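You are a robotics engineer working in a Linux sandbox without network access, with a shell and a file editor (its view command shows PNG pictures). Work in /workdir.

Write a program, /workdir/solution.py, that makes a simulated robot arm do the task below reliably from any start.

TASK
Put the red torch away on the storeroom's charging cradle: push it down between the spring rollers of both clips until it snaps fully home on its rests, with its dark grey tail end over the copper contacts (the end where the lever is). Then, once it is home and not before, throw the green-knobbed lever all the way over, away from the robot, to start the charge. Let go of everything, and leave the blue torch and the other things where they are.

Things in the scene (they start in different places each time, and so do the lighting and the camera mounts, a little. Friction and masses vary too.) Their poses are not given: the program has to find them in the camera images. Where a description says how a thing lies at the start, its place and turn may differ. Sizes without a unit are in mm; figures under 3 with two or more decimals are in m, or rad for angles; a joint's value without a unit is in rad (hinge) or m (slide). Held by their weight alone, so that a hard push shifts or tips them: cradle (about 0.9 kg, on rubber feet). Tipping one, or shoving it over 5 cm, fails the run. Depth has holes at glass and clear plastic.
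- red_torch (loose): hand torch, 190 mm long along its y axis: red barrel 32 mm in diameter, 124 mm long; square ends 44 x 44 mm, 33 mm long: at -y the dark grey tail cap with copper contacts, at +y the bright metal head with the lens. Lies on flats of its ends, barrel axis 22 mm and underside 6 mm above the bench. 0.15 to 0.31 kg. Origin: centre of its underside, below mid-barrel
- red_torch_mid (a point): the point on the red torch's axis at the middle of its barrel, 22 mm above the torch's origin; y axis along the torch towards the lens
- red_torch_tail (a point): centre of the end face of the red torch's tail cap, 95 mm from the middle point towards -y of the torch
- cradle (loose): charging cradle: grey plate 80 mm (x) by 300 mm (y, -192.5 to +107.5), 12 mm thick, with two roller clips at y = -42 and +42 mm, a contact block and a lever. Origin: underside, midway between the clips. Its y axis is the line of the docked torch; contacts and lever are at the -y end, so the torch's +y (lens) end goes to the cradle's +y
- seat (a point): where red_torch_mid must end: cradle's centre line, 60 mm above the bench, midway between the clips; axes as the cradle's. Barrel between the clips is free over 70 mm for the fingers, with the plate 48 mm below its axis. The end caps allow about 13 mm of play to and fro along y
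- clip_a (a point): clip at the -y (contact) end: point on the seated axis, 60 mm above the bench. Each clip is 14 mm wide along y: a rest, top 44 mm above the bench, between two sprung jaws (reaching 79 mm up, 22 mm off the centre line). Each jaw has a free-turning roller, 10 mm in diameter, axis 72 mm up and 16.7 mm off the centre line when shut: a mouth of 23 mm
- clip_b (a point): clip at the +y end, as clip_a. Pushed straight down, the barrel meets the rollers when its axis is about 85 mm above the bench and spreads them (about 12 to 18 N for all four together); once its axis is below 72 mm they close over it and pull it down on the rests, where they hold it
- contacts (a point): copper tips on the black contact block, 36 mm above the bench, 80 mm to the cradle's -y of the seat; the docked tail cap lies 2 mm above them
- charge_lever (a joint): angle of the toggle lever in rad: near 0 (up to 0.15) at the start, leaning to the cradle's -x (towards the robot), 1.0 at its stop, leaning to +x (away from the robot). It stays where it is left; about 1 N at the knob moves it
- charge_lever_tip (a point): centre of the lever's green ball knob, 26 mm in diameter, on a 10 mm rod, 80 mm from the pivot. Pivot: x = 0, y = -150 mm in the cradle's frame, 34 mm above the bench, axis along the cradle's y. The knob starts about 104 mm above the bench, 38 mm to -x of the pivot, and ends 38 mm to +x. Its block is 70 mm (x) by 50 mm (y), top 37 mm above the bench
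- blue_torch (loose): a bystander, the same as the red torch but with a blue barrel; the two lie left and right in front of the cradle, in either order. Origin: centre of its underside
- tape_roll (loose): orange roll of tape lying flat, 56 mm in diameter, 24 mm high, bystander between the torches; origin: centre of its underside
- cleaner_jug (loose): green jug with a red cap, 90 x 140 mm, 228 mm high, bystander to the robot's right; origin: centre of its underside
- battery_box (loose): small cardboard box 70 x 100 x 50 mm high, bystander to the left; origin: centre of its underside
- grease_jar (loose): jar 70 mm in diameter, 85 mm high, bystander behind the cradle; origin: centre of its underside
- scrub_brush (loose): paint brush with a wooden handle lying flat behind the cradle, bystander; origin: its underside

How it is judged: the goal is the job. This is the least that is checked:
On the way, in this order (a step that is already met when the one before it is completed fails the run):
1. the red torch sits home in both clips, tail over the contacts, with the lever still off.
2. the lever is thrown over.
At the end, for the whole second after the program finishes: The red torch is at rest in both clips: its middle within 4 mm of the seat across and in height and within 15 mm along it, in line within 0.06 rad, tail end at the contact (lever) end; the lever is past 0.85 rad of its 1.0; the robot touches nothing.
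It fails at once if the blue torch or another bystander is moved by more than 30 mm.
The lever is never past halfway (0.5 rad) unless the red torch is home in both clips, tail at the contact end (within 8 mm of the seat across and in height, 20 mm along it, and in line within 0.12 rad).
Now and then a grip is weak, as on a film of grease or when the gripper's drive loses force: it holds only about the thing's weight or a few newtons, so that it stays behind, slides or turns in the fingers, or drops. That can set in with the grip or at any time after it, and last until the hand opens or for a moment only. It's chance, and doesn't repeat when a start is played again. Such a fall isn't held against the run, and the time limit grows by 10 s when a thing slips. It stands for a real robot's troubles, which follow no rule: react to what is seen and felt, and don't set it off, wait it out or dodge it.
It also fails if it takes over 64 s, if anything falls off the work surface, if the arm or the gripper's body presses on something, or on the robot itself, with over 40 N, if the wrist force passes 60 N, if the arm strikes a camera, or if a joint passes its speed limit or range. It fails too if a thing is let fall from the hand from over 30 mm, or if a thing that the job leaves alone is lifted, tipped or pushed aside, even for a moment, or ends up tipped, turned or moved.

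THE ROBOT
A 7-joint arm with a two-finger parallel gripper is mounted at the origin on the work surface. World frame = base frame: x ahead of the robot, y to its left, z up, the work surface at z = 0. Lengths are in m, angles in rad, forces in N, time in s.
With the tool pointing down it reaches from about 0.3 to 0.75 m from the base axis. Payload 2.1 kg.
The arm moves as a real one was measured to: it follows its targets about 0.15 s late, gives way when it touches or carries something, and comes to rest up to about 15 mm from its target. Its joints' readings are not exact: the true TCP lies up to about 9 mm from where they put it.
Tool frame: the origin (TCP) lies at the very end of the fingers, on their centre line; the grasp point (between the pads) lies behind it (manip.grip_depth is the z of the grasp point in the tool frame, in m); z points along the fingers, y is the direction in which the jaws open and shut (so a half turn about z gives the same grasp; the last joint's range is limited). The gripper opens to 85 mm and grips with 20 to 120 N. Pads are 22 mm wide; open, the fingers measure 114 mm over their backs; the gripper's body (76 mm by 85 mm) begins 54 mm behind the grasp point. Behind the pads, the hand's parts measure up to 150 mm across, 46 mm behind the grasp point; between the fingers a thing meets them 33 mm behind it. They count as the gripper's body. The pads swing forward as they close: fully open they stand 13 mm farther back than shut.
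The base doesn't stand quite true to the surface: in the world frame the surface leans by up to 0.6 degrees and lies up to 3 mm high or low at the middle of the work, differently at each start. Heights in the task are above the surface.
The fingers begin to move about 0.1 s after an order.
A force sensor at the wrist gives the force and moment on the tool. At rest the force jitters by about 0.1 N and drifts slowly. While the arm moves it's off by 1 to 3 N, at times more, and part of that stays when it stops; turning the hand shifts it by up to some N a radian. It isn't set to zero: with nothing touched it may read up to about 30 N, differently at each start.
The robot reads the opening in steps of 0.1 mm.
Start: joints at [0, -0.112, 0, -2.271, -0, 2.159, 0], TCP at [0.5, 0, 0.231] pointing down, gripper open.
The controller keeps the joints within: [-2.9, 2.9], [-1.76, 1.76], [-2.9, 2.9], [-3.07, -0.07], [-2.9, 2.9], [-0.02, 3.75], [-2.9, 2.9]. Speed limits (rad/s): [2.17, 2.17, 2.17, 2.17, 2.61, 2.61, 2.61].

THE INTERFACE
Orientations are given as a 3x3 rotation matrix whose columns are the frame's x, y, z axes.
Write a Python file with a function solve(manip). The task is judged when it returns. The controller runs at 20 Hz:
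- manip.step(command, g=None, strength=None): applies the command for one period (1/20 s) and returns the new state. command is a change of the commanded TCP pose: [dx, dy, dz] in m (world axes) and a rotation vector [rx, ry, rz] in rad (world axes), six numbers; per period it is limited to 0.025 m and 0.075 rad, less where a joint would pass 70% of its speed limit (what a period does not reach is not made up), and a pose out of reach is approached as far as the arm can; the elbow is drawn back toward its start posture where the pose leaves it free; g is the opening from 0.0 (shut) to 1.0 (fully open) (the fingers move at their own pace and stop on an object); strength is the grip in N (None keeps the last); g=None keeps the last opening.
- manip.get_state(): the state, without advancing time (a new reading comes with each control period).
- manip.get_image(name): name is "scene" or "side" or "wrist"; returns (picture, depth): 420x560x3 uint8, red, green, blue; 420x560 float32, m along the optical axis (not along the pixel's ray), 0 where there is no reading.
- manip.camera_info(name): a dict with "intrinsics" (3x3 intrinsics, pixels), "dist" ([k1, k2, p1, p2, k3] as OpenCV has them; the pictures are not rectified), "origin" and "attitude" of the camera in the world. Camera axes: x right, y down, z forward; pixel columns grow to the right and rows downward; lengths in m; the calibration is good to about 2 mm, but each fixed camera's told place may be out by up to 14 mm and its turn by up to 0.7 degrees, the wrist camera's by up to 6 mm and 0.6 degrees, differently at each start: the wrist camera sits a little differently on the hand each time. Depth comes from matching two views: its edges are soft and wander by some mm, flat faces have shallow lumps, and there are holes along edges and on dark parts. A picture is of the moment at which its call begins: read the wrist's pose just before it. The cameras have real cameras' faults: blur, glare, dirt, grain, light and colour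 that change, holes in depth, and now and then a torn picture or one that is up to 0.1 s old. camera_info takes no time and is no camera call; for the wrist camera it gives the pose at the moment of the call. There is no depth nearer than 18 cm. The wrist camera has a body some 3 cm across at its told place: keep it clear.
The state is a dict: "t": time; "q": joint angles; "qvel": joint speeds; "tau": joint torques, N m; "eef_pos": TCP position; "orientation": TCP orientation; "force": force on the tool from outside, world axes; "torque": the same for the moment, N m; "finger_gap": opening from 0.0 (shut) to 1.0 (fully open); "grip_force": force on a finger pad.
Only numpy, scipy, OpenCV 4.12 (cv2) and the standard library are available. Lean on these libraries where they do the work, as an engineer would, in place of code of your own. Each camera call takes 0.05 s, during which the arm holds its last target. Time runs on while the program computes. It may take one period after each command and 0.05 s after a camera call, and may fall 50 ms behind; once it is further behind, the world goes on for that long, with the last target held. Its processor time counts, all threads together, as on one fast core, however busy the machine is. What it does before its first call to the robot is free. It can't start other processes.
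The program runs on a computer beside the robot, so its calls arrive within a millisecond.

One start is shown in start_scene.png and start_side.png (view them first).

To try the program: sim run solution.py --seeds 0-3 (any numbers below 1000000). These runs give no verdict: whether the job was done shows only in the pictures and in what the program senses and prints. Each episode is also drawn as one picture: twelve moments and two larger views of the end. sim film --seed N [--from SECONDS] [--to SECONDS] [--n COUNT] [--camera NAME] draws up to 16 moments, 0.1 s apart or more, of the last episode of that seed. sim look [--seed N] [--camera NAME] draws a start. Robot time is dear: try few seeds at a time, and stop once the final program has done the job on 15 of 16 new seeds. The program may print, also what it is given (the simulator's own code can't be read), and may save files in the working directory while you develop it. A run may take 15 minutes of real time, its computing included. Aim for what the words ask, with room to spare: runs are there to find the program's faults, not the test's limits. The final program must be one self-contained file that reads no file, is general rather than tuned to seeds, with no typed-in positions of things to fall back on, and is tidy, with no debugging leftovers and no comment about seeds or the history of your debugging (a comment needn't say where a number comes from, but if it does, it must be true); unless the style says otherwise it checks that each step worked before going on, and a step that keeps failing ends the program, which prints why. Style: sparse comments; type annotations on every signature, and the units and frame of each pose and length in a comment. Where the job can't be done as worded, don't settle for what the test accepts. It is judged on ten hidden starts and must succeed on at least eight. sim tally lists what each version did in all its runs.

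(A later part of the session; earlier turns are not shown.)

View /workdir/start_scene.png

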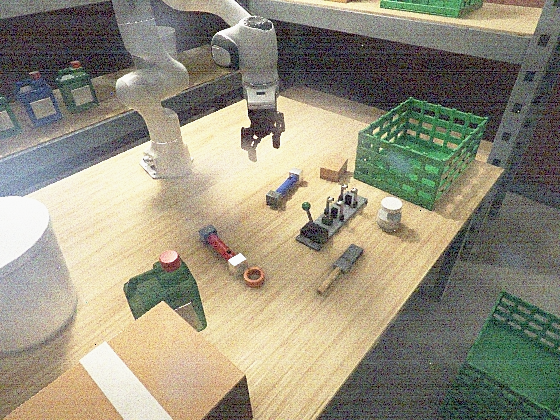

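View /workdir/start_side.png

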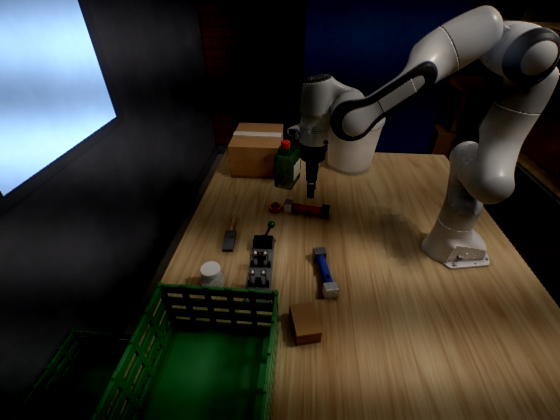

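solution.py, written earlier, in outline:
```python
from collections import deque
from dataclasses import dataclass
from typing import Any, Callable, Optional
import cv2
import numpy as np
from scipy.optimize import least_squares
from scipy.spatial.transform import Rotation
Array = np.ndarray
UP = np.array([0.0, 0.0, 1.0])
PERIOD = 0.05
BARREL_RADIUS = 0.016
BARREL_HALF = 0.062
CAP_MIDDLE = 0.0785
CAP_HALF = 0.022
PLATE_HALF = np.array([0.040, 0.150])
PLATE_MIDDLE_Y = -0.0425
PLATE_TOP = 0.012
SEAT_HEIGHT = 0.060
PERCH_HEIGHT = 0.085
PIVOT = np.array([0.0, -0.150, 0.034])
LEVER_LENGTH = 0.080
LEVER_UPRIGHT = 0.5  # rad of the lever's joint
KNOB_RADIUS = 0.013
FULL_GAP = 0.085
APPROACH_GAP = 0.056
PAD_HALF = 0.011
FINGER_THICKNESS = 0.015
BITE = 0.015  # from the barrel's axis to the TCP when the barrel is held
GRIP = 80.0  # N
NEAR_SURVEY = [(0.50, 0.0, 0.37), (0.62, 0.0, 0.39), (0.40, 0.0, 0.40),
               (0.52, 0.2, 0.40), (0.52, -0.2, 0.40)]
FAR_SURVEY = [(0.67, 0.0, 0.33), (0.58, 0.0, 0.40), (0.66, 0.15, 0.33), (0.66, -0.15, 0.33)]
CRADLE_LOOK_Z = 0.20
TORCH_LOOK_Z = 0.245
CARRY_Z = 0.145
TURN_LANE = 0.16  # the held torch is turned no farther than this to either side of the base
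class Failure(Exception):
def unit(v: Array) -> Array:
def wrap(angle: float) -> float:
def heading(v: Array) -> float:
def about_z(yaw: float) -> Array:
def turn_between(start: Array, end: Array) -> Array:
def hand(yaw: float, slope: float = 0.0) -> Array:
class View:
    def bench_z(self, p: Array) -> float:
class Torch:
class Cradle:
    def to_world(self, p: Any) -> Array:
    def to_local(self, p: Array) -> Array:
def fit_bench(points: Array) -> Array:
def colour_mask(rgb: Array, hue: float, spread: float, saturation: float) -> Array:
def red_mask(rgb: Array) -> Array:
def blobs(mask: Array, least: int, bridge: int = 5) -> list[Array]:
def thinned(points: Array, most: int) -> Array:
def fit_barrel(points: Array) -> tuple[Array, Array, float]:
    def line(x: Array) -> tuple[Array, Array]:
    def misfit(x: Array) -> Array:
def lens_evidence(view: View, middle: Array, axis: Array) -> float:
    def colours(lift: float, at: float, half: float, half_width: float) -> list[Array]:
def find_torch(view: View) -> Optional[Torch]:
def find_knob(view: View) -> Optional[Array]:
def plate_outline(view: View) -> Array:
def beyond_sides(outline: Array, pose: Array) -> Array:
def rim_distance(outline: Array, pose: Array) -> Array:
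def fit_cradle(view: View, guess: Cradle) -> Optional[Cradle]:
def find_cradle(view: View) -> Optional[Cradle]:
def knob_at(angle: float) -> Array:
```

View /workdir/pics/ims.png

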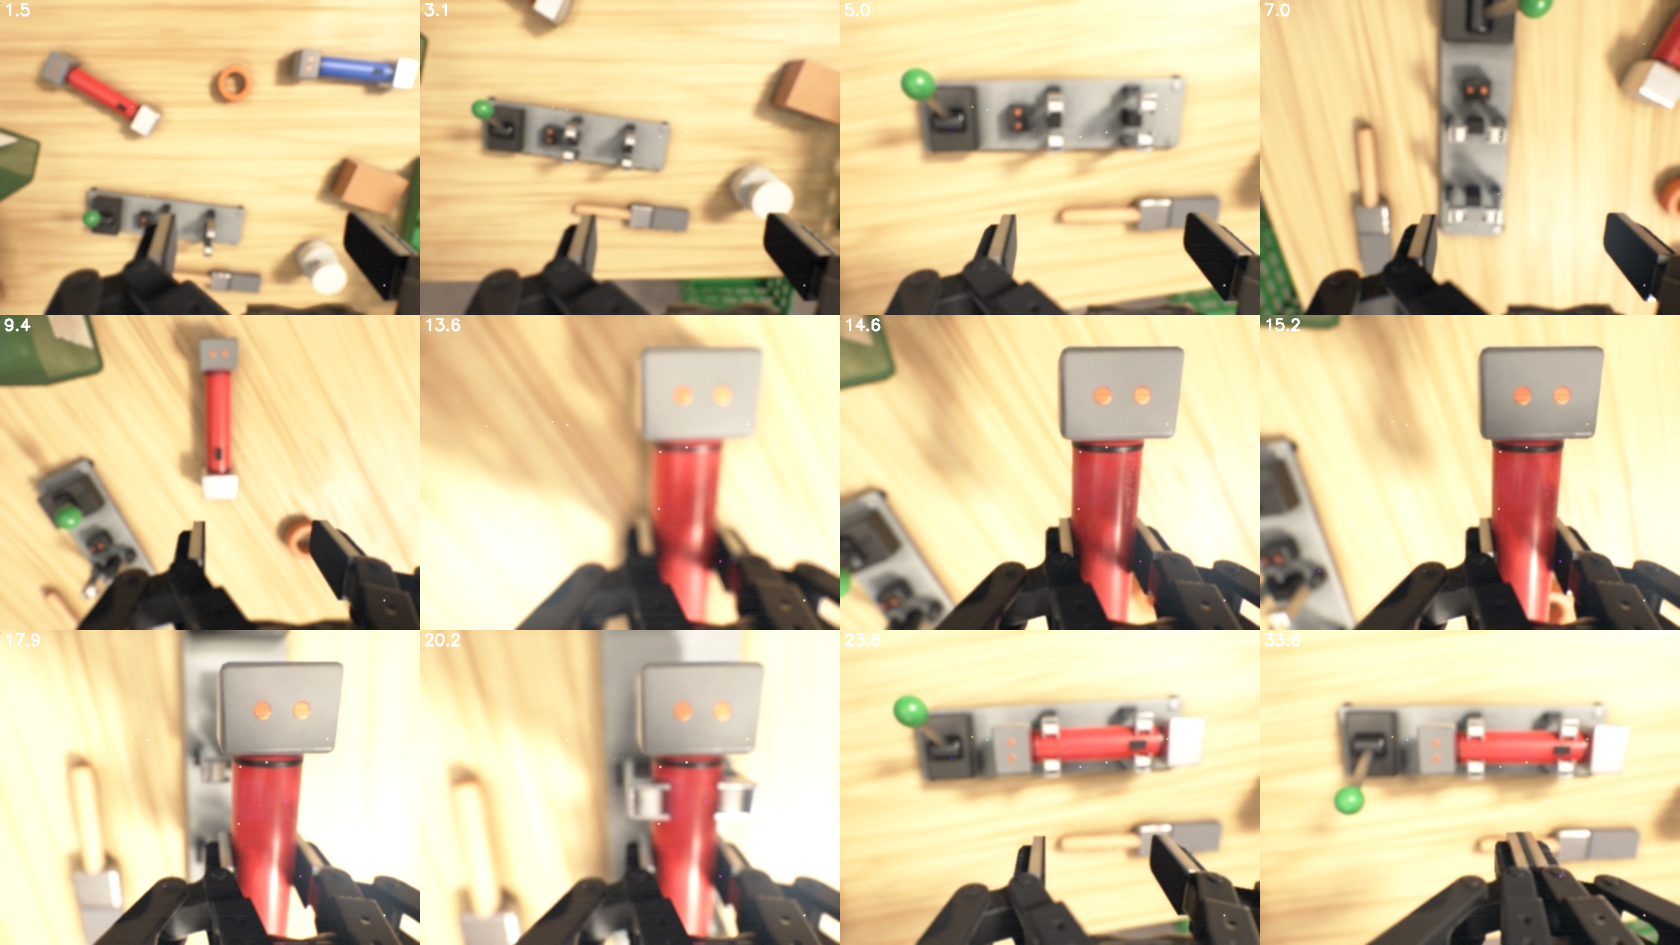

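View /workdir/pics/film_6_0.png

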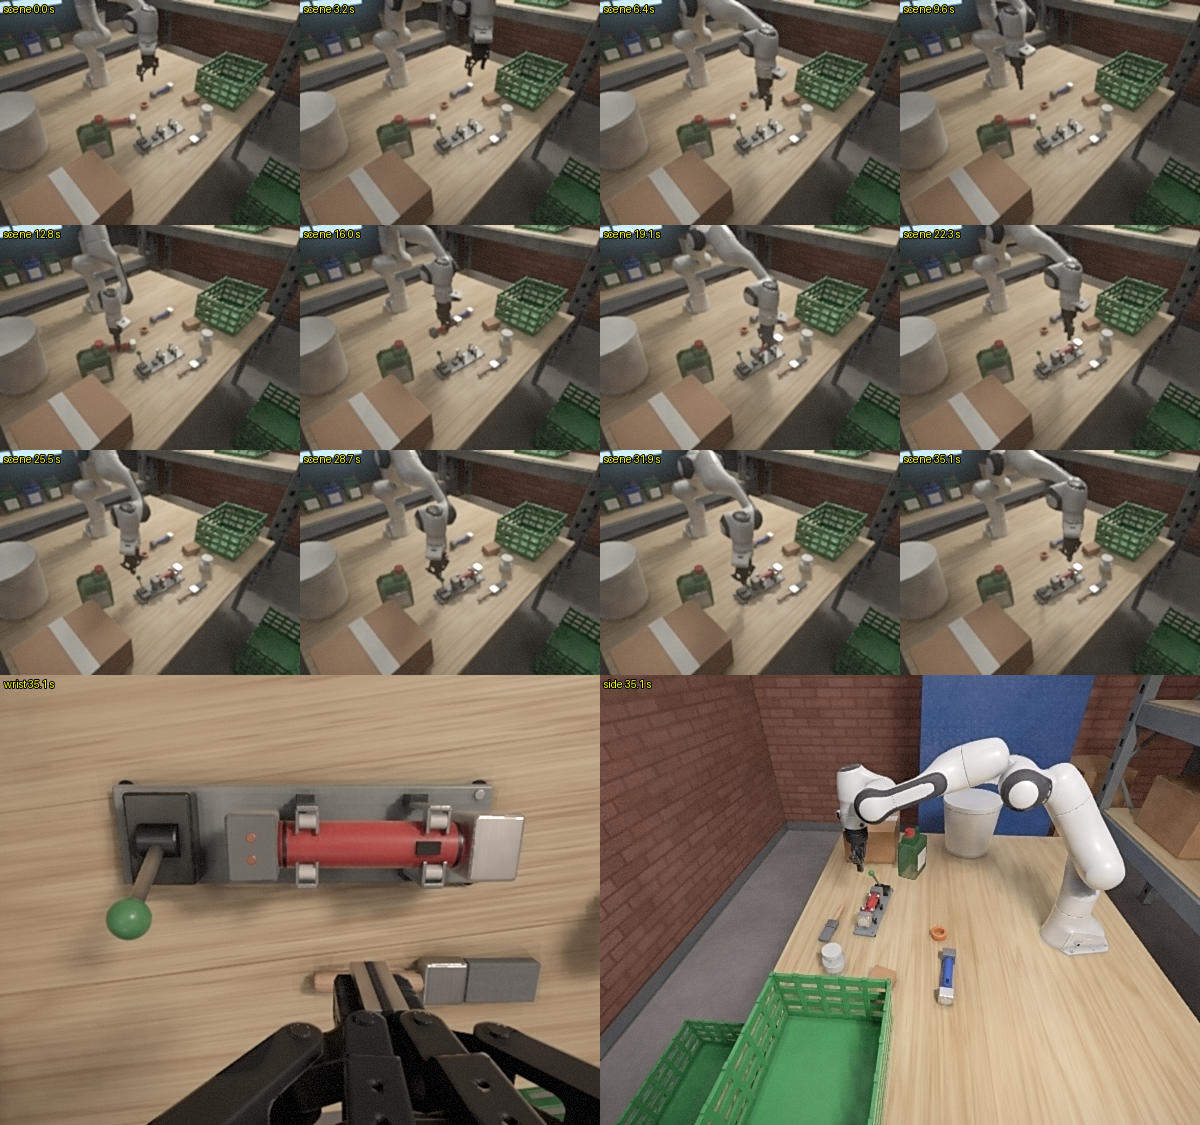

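```bash
cd /workdir; cat > ident.py <<'E'
import pickle,glob,numpy as np
from solution import *
np.set_printoptions(precision=4,suppress=True,linewidth=200)
L=[(0,.333,0),(0,0,-1),(0,.316,1),(.0825,0,1),(-.0825,.384,-1),(0,0,1),(.088,0,1)]
def jac(q,tcp):
    R=np.eye(3);p=np.zeros(3);C=[]
    for (a,d,t),x in zip(L,q):
        p=p+R[:,0]*a; R=R@Rotation.from_euler('x',t*np.pi/2).as_matrix()@about_z(x); p=p+R[:,2]*d
        C.append(np.r_[np.cross(R[:,2],tcp-p),R[:,2]])
    return np.array(C).T,R.T@(tcp-p)
A=[];B=[]
for f in sorted(glob.glob('data/r*.pkl'))[:2]:
    log,_=pickle.load(open(f,'rb'))
    Q=np.array([l[0]['q'] for l in log]); T=np.array([l[0]['t'] for l in log]); V=np.gradient(Q,T,axis=0)
    for i,(st,p,yaw,trim,zero,g,sl) in enumerate(log):
        J,o=jac(st['q'],st['eef_pos'])
        if i%300==0: print(o)
        if st['eef_pos'][2]<.125 and st['eef_pos'][0]>.58: continue
        e=np.r_[p+trim[:3]-st['eef_pos'],turn_between(st['orientation'],Rotation.from_rotvec(trim[3:]).as_matrix()@hand(yaw,sl))]
        if (abs(V[i])<.01).sum()>2: continue
        W=np.array([1,1,1,.3,.3,.3])[:,None]
        acc=np.gradient(V,T,axis=0)[i]
        A.append(W*np.c_[J*np.tanh(V[i]/.01),J*V[i],J*acc]);B.append(W[:,0]*e)
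A=np.vstack(A);B=np.hstack(B)
x=least_squares(lambda x:A@x-B,np.zeros(21),loss='soft_l1',f_scale=.002); print(x.x.reshape(3,7),len(B),x.fun.reshape(-1,6).std(0))
E
python3 ident.py
```

```text
[-0.     -0.      0.2804]
[0.     0.     0.2804]
[ 0.     -0.      0.2804]
[ 0.     -0.      0.2804]
[ 0.     -0.      0.2804]
[-0.     -0.      0.2804]
[[0.0013 0.0037 0.0026 0.0014 0.0147 0.0158 0.0109]
 [0.1147 0.1586 0.1328 0.1693 0.2054 0.1837 0.1916]
 [0.0089 0.0133 0.0107 0.0145 0.013  0.0165 0.0115]] 2388 [0.0053 0.0025 0.0035 0.0029 0.0037 0.002 ]
```

```bash
cd /workdir; cat >> ident.py <<'E'
f=sorted(glob.glob('data/r*.pkl'))[0]
log,_=pickle.load(open(f,'rb'))
Q=np.array([l[0]['q'] for l in log]); T=np.array([l[0]['t'] for l in log]); V=np.gradient(Q,T,axis=0)
np.set_printoptions(precision=0,suppress=True,linewidth=200,floatmode='fixed',sign=' ')
for i,(st,p,yaw,trim,zero,g,sl) in enumerate(log):
    if i%4 or st['t']>19: continue
    J,o=jac(st['q'],st['eef_pos'])
    e=np.r_[p+trim[:3]-st['eef_pos'],turn_between(st['orientation'],Rotation.from_rotvec(trim[3:]).as_matrix()@hand(yaw,sl))]
    r=e-J@(V[i]*x.x[7:14]+np.gradient(V,T,axis=0)[i]*x.x[14:])
    dq=np.linalg.solve(np.delete(J,2,1),r)
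    print('%.2f'%st['t'],(V[i]*1e3).astype(int),(dq*1e3).astype(int),(r*1e3).astype(int))
E
python3 ident.py | tail -95
```

```text
 [0.1147 0.1586 0.1328 0.1693 0.2054 0.1837 0.1916]
 [0.0089 0.0133 0.0107 0.0145 0.013  0.0165 0.0115]] 2388 [0.0053 0.0025 0.0035 0.0029 0.0037 0.002 ]
0.10 [ 0  0 -1  0  0 -1 -1] [ 0 -4  1  0 -5  0] [ 0  0  2  0  0  0]
0.30 [   0  -63    0  257    0 -245    0] [  0 -32 -22   0 -13   0] [-10   0   4   0   4   0]
0.50 [   0 -338    0  626    0 -900    0] [  0   4 -25   0  15   0] [ -5   0 -13   0  15   0]
0.70 [   0 -174    0  362    0 -588    0] [  0  14  17   0 -24   0] [-1  0 -1  0 22  0]
0.90 [  0  60   0  12   0 -57   0] [  0  14  35   0 -43   0] [-1  0  6  0 21  0]
1.10 [   0  111    0   64    0    0    0] [  0   8  18   0 -27   0] [-1  0  2  0 16  0]
1.30 [  0  13   0  62   0   0   0] [  0  10  16   0 -25   0] [-1  0  0  0 18  0]
1.50 [  0   0   0  18   0   0   0] [  0   1  12   0 -22   0] [-2  0  3  0 11  0]
1.75 [ 0  0  0 -7  0  0  0] [ 0  0 -2  0 -1  0] [-1  0 -1  0  4  0]
1.95 [  0  96   0 -41   0  28   0] [  0  12  10   0  14   0] [  7   0   0   0 -12   0]
2.15 [   0  439    0  223    0  334    0] [  0  36  38   0 -27   0] [ 4  0 -2  0 25  0]
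2.35 [    0   912     0  1005     0    42     0] [  0  45  33   0 -36   0] [  0   0 -12   0  47   0]
2.55 [   0 1056    0 1362    0 -286    0] [  0  31  43   0 -41   0] [ 1  0 -3  0 29  0]
2.75 [   0  516    0  777    0 -494    0] [  0  28  58   0 -38   0] [ 4  0  5  0  8  0]
2.95 [   0    8    0  165    0 -225    0] [  0   8  16   0 -25   0] [-3  0  0  0 17  0]
3.15 [  0 -21   0 -22   0  -5   0] [  0 -28 -34   0   6   0] [-7  0  3  0  0  0]
3.40 [  -7  -58  -16 -171    0   39    0] [ -7 -24 -39   2  41   0] [  1  -4   1   2 -26  -8]
3.60 [-120   33  -85 -371    0  481    0] [-4 -2  4 10  4 -1] [  2   0   4   9 -12  -4]
3.80 [-171  331  -62  -86    0  507    0] [-5  3 17 22 -3  0] [  4   1   5  20 -11 -11]
4.00 [-135  436  -20  193   61  284    0] [-6 20 38 18 -4  1] [  9   0   3  15 -15 -13]
4.20 [-64 309   0 357  57   0   0] [ -2  23  38  19 -19   5] [  5   2   0  17   1 -14]
4.40 [  0  61   0 150  10 -10  14] [ -2  30  50  22 -35   6] [  3   3  -1  22  12 -15]
4.60 [  0   3   0   7   0 -89  20] [ -3  24  46  20 -30   6] [  4   1   1  19   6 -15]
4.80 [ -4  12   0   0   0 -54   7] [ -3  18  35  18 -30   6] [  1   1   0  18  11 -15]
5.00 [ -7   0   0   0   0 -17   0] [ -2  14  26  16 -26   6] [  0   2   0  17  12 -14]
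5.25 [ -1   0   7   0   0   0 -14] [ -3   1   6  13 -16 -36] [-2  0  0 13  9 28]
5.45 [ -53    0   76  -31    0    0 -535] [ -3 -24 -26   0   3 -23] [-5 -1  5  0 -1 19]
5.65 [-119  -86  149 -139  -93    0 -994] [ -1 -35 -48   3  29 -21] [ -3   0   5   0 -17  19]
5.85 [ -136  -216   185  -285  -127    41 -1260] [  0 -36 -57  -2  43 -20] [ -2   0   2  -5 -22  21]
6.05 [ -135  -219   181  -366  -113   192 -1360] [ -1 -36 -50  -6  38 -18] [ -2  -1   4  -9 -22  21]
6.25 [ -126  -163   151  -313   -82   189 -1306] [ -1 -32 -44  -8  37 -15] [ -1  -2   4 -12 -24  19]
6.45 [  -93  -122   105  -209   -49   108 -1108] [ -1 -26 -38 -11  37 -14] [  0  -2   3 -14 -24  20]
6.65 [ -44  -81   50 -120  -18   43 -800] [ -1 -22 -32 -13  35 -13] [  0  -2   2 -16 -23  19]
6.85 [   0  -25    0  -38    0   10 -346] [ -1 -19 -28 -13  32 -12] [  0  -3   2 -16 -22  19]
7.05 [  0   0   0   0   0   0 -18] [ -1 -14 -20 -14  28  -7] [  1  -3   2 -16 -20  13]
7.30 [  0 -52 -50 -77   0   0  14] [ -5 -48 -62   1  48  22] [ -4  -1   7  -7 -33 -24]
7.50 [ -21 -478 -178 -593   31   60  235] [-10 -69 -99  21  82  14] [ -6   0   6   6 -52 -28]
7.70 [ -121  -916  -191 -1044   169   104   263] [  -5  -61 -101   15  105   24] [ -3   1   0  -1 -66 -32]
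7.90 [ -144 -1009  -190 -1123   137   149   233] [  0 -40 -66  18  88  23] [  2   2   0  -1 -64 -33]
8.10 [-104 -727 -124 -788   43  167  196] [ -1 -20 -31  18  53  16] [  4   1   0   2 -45 -28]
8.30 [ -18 -206  -12 -231    1  138  112] [ -4  -7 -15  15  26   7] [  1   0  -1   6 -21 -20]
8.50 [  0  29   0  21   0  27   5] [  0  22  19   9  13   7] [  9  -2   0   4 -11 -13]
8.70 [   0  126    0  135    0    0    0] [ -3  19  21   4 -17  -4] [ 2 -1  0  7 12  0]
8.90 [  0 125   0 113   0 -18   0] [ -4  13  26   0 -31 -14] [ 0 -2  2  5 18 10]
9.10 [   0   27    0   62    0 -127  -15] [ -5  14  23  -5 -25 -18] [ 0 -4  1  0 16 15]
9.30 [ -7   0  -2  22   0 -79 -50] [ -5   5  18 -11 -28 -14] [-2 -4  3 -3 18 15]
9.55 [ -5   0   0   0   0  -8 -25] [ -6   5   6 -16 -13 -14] [-3 -5 -1 -8 16 17]
9.75 [ -32   87  -28 -153  -26   76  -48] [ -4   9   4 -13  29 -12] [  7  -7   0 -19 -19  15]
9.95 [ -59  422  -53 -321  -24  761  -93] [ -3  -9   5 -15 -11  -9] [ -1  -4   6 -12   0  14]
10.15 [ -56  596  -41 -167    0  846 -106] [ -5 -10  -2 -14   3  -8] [  0  -4   4 -12  -6  14]
10.35 [-47 438 -11  -7   0 518 -77] [ -5  -6  -2  -7  16 -12] [  2  -4   3 -11 -16  13]
10.55 [ -6  41   0   3   0  83 -20] [ -4   3  -3   0  29 -18] [  4  -4   0  -9 -20  14]
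10.75 [ 0 -4  0  8  0  0 -1] [ -3 -14  -6   7   6 -22] [  1  -1   5  -1 -14  12]
10.95 [-3 -7  0  0 -1  0  0] [ -3 -20 -12  14  -3 -25] [-2  0  5  6 -6  9]
11.15 [ -4 -12   0 -17   0   0   0] [ -1 -22 -11  22 -13 -28] [-3  2  6 11 -3  8]
11.35 [ -1 -25   0 -34   0   0   0] [  0 -22  -8  28 -21 -32] [-3  3  6 17  1  7]
11.55 [  0 -21   0  -9  24 -38  -8] [  0 -21  -8  27 -19 -32] [-3  3  5 16  0  8]
11.75 [  0  -7   7   0  23 -29  -8] [ -1 -20  -5  27 -23 -32] [-3  3  5 17  2  8]
11.95 [ -7   0   8 -13  12  -2  -7] [  0   0   1  28  -7 -32] [ 0  1  0 15 -1  7]
12.15 [ -9  68   8 -44   9   0 -11] [  0  20   7  28  36 -31] [  9  -2  -3   3 -28   6]
12.35 [ -8 309  12   0  14 323 -13] [  0  14  16  28   2 -31] [  6  -1  -1  11 -10   6]
12.55 [-10 341  12  60   6 348  -4] [  0  10  10  33  12 -36] [  6  -1   0   8 -18   5]
12.75 [ -9 131   7  89   0  91   0] [  1  11   5  36  25 -38] [  6  -1  -1   5 -24   5]
12.95 [-6  0  5 24  0  0  0] [  0   0   2  35  14 -37] [  5   0   1   6 -20   5]
13.15 [-3  0  4  0  0  0  0] [  0  -9  -7  34   9 -35] [  1   0   3   8 -16   4]
13.35 [-3  0  3 -1  0  0  0] [  0 -18 -14  32   4 -33] [  0   1   5   8 -13   4]
13.55 [ -2 -44   2 -36   1   1   0] [  0 -16 -12  31   0 -32] [-1  2  3 10 -7  4]
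13.80 [  0 -36   0  -6   0   0   0] [  0 -53 -22  26 -39 -27] [-5  4 15 14  2  3]
14.00 [   0 -531    5    8    0 -494    0] [  1 -42 -39  11   5  -9] [-7  4  8  1 -9  1]
14.20 [   0 -832   62    8    0 -867    5] [  2  -7 -26  -4  24  18] [ -4   3  -3  -4  -4 -13]
14.40 [  18 -422  118  -86    0 -418  147] [  3  -8   2  -8 -16  13] [-1  1  3 -2  7 -3]
14.60 [  56    3   63 -103    0    0  159] [  1  -4   7 -14   1  15] [  4  -2   5 -14  -9  -3]
14.85 [   0    8    0    6  -21    0 -192] [  0  15  15 -15  16 -24] [  8  -4   0 -14 -12  36]
15.05 [    0    43     0    53   -24    61 -1028] [  0  14  13 -23  12   3] [  6  -5   0 -18  -6  13]
15.30 [   1   50   -2   36   -9   32 -481] [  5  14  17 -20  16  -8] [ 10  -3   1 -18 -13  28]
15.50 [145 109  31 186 -10   0 -16] [ 11  26  21 -23   0  16] [  6   1  -4 -12  10  12]
15.70 [234 335 161 462 -12   0 335] [  6  34  33 -29 -38  14] [ 0  0 -6 -7 42 13]
15.90 [ 241  592   91  758  -79 -203  486] [  7  37  38 -31 -33  20] [  2   0  -6 -12  34   8]
16.10 [ 190  731    1  948  -67 -329  342] [  7  35  43 -34 -44  28] [  1   0  -6 -17  39   0]
16.30 [ 117  723    0  942  -49 -305  178] [  5  31  49 -36 -51  31] [  1  -3  -3 -22  36  -3]
16.50 [  80  580  -31  769  -32 -229   49] [  7  27  51 -37 -52  32] [  2  -2   0 -26  29  -5]
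16.70 [  57  320  -47  444  -14 -128    0] [  6  16  42 -35 -45  28] [  2  -3   3 -28  20  -3]
16.90 [ 42  14 -31  56   0 -24   0] [  3   8  27 -34 -32  24] [  0  -4   3 -27  14  -2]
17.10 [ 27   0 -25   0   0   0   0] [  2 -17  -8 -29 -11  19] [ -3  -3   7 -25   5   0]
17.30 [ 11 -17 -19 -28   0   0   0] [  1 -28 -27 -24   6  14] [ -3  -3   8 -22  -6   1]
17.50 [  7 -77 -11 -99   0   0   0] [  0 -26 -31 -18  25   8] [  0  -2   6 -18 -19   3]
17.70 [  5 -69  -7 -90   0  24   0] [  0 -24 -31 -12  29   2] [  0  -1   5 -12 -22   5]
17.90 [  2 -15  -4 -54   0  91   0] [  0 -24 -28  -5  27  -2] [  0  -1   6  -6 -23   6]
18.15 [ 0  0  0 -7  0 35  0] [  0 -18 -24   0  29  -8] [  1   0   4  -1 -23   8]
18.35 [  0   0   0 -56   0  57   0] [  0  -5  -4   6  24 -14] [  6   0   3   3 -25  10]
18.55 [  0   8  -3 -50  21  58 -16] [  0   6   6   5  23 -14] [  7   0   0   3 -23  10]
18.75 [  0  60  -3   0  27  65 -25] [  0   9  17   5  13 -14] [  9   0   2   3 -21  10]
18.95 [  3  65  -5   1  14  65 -15] [  0  15  27   5   9 -14] [ 11   0   2   3 -21  10]
```

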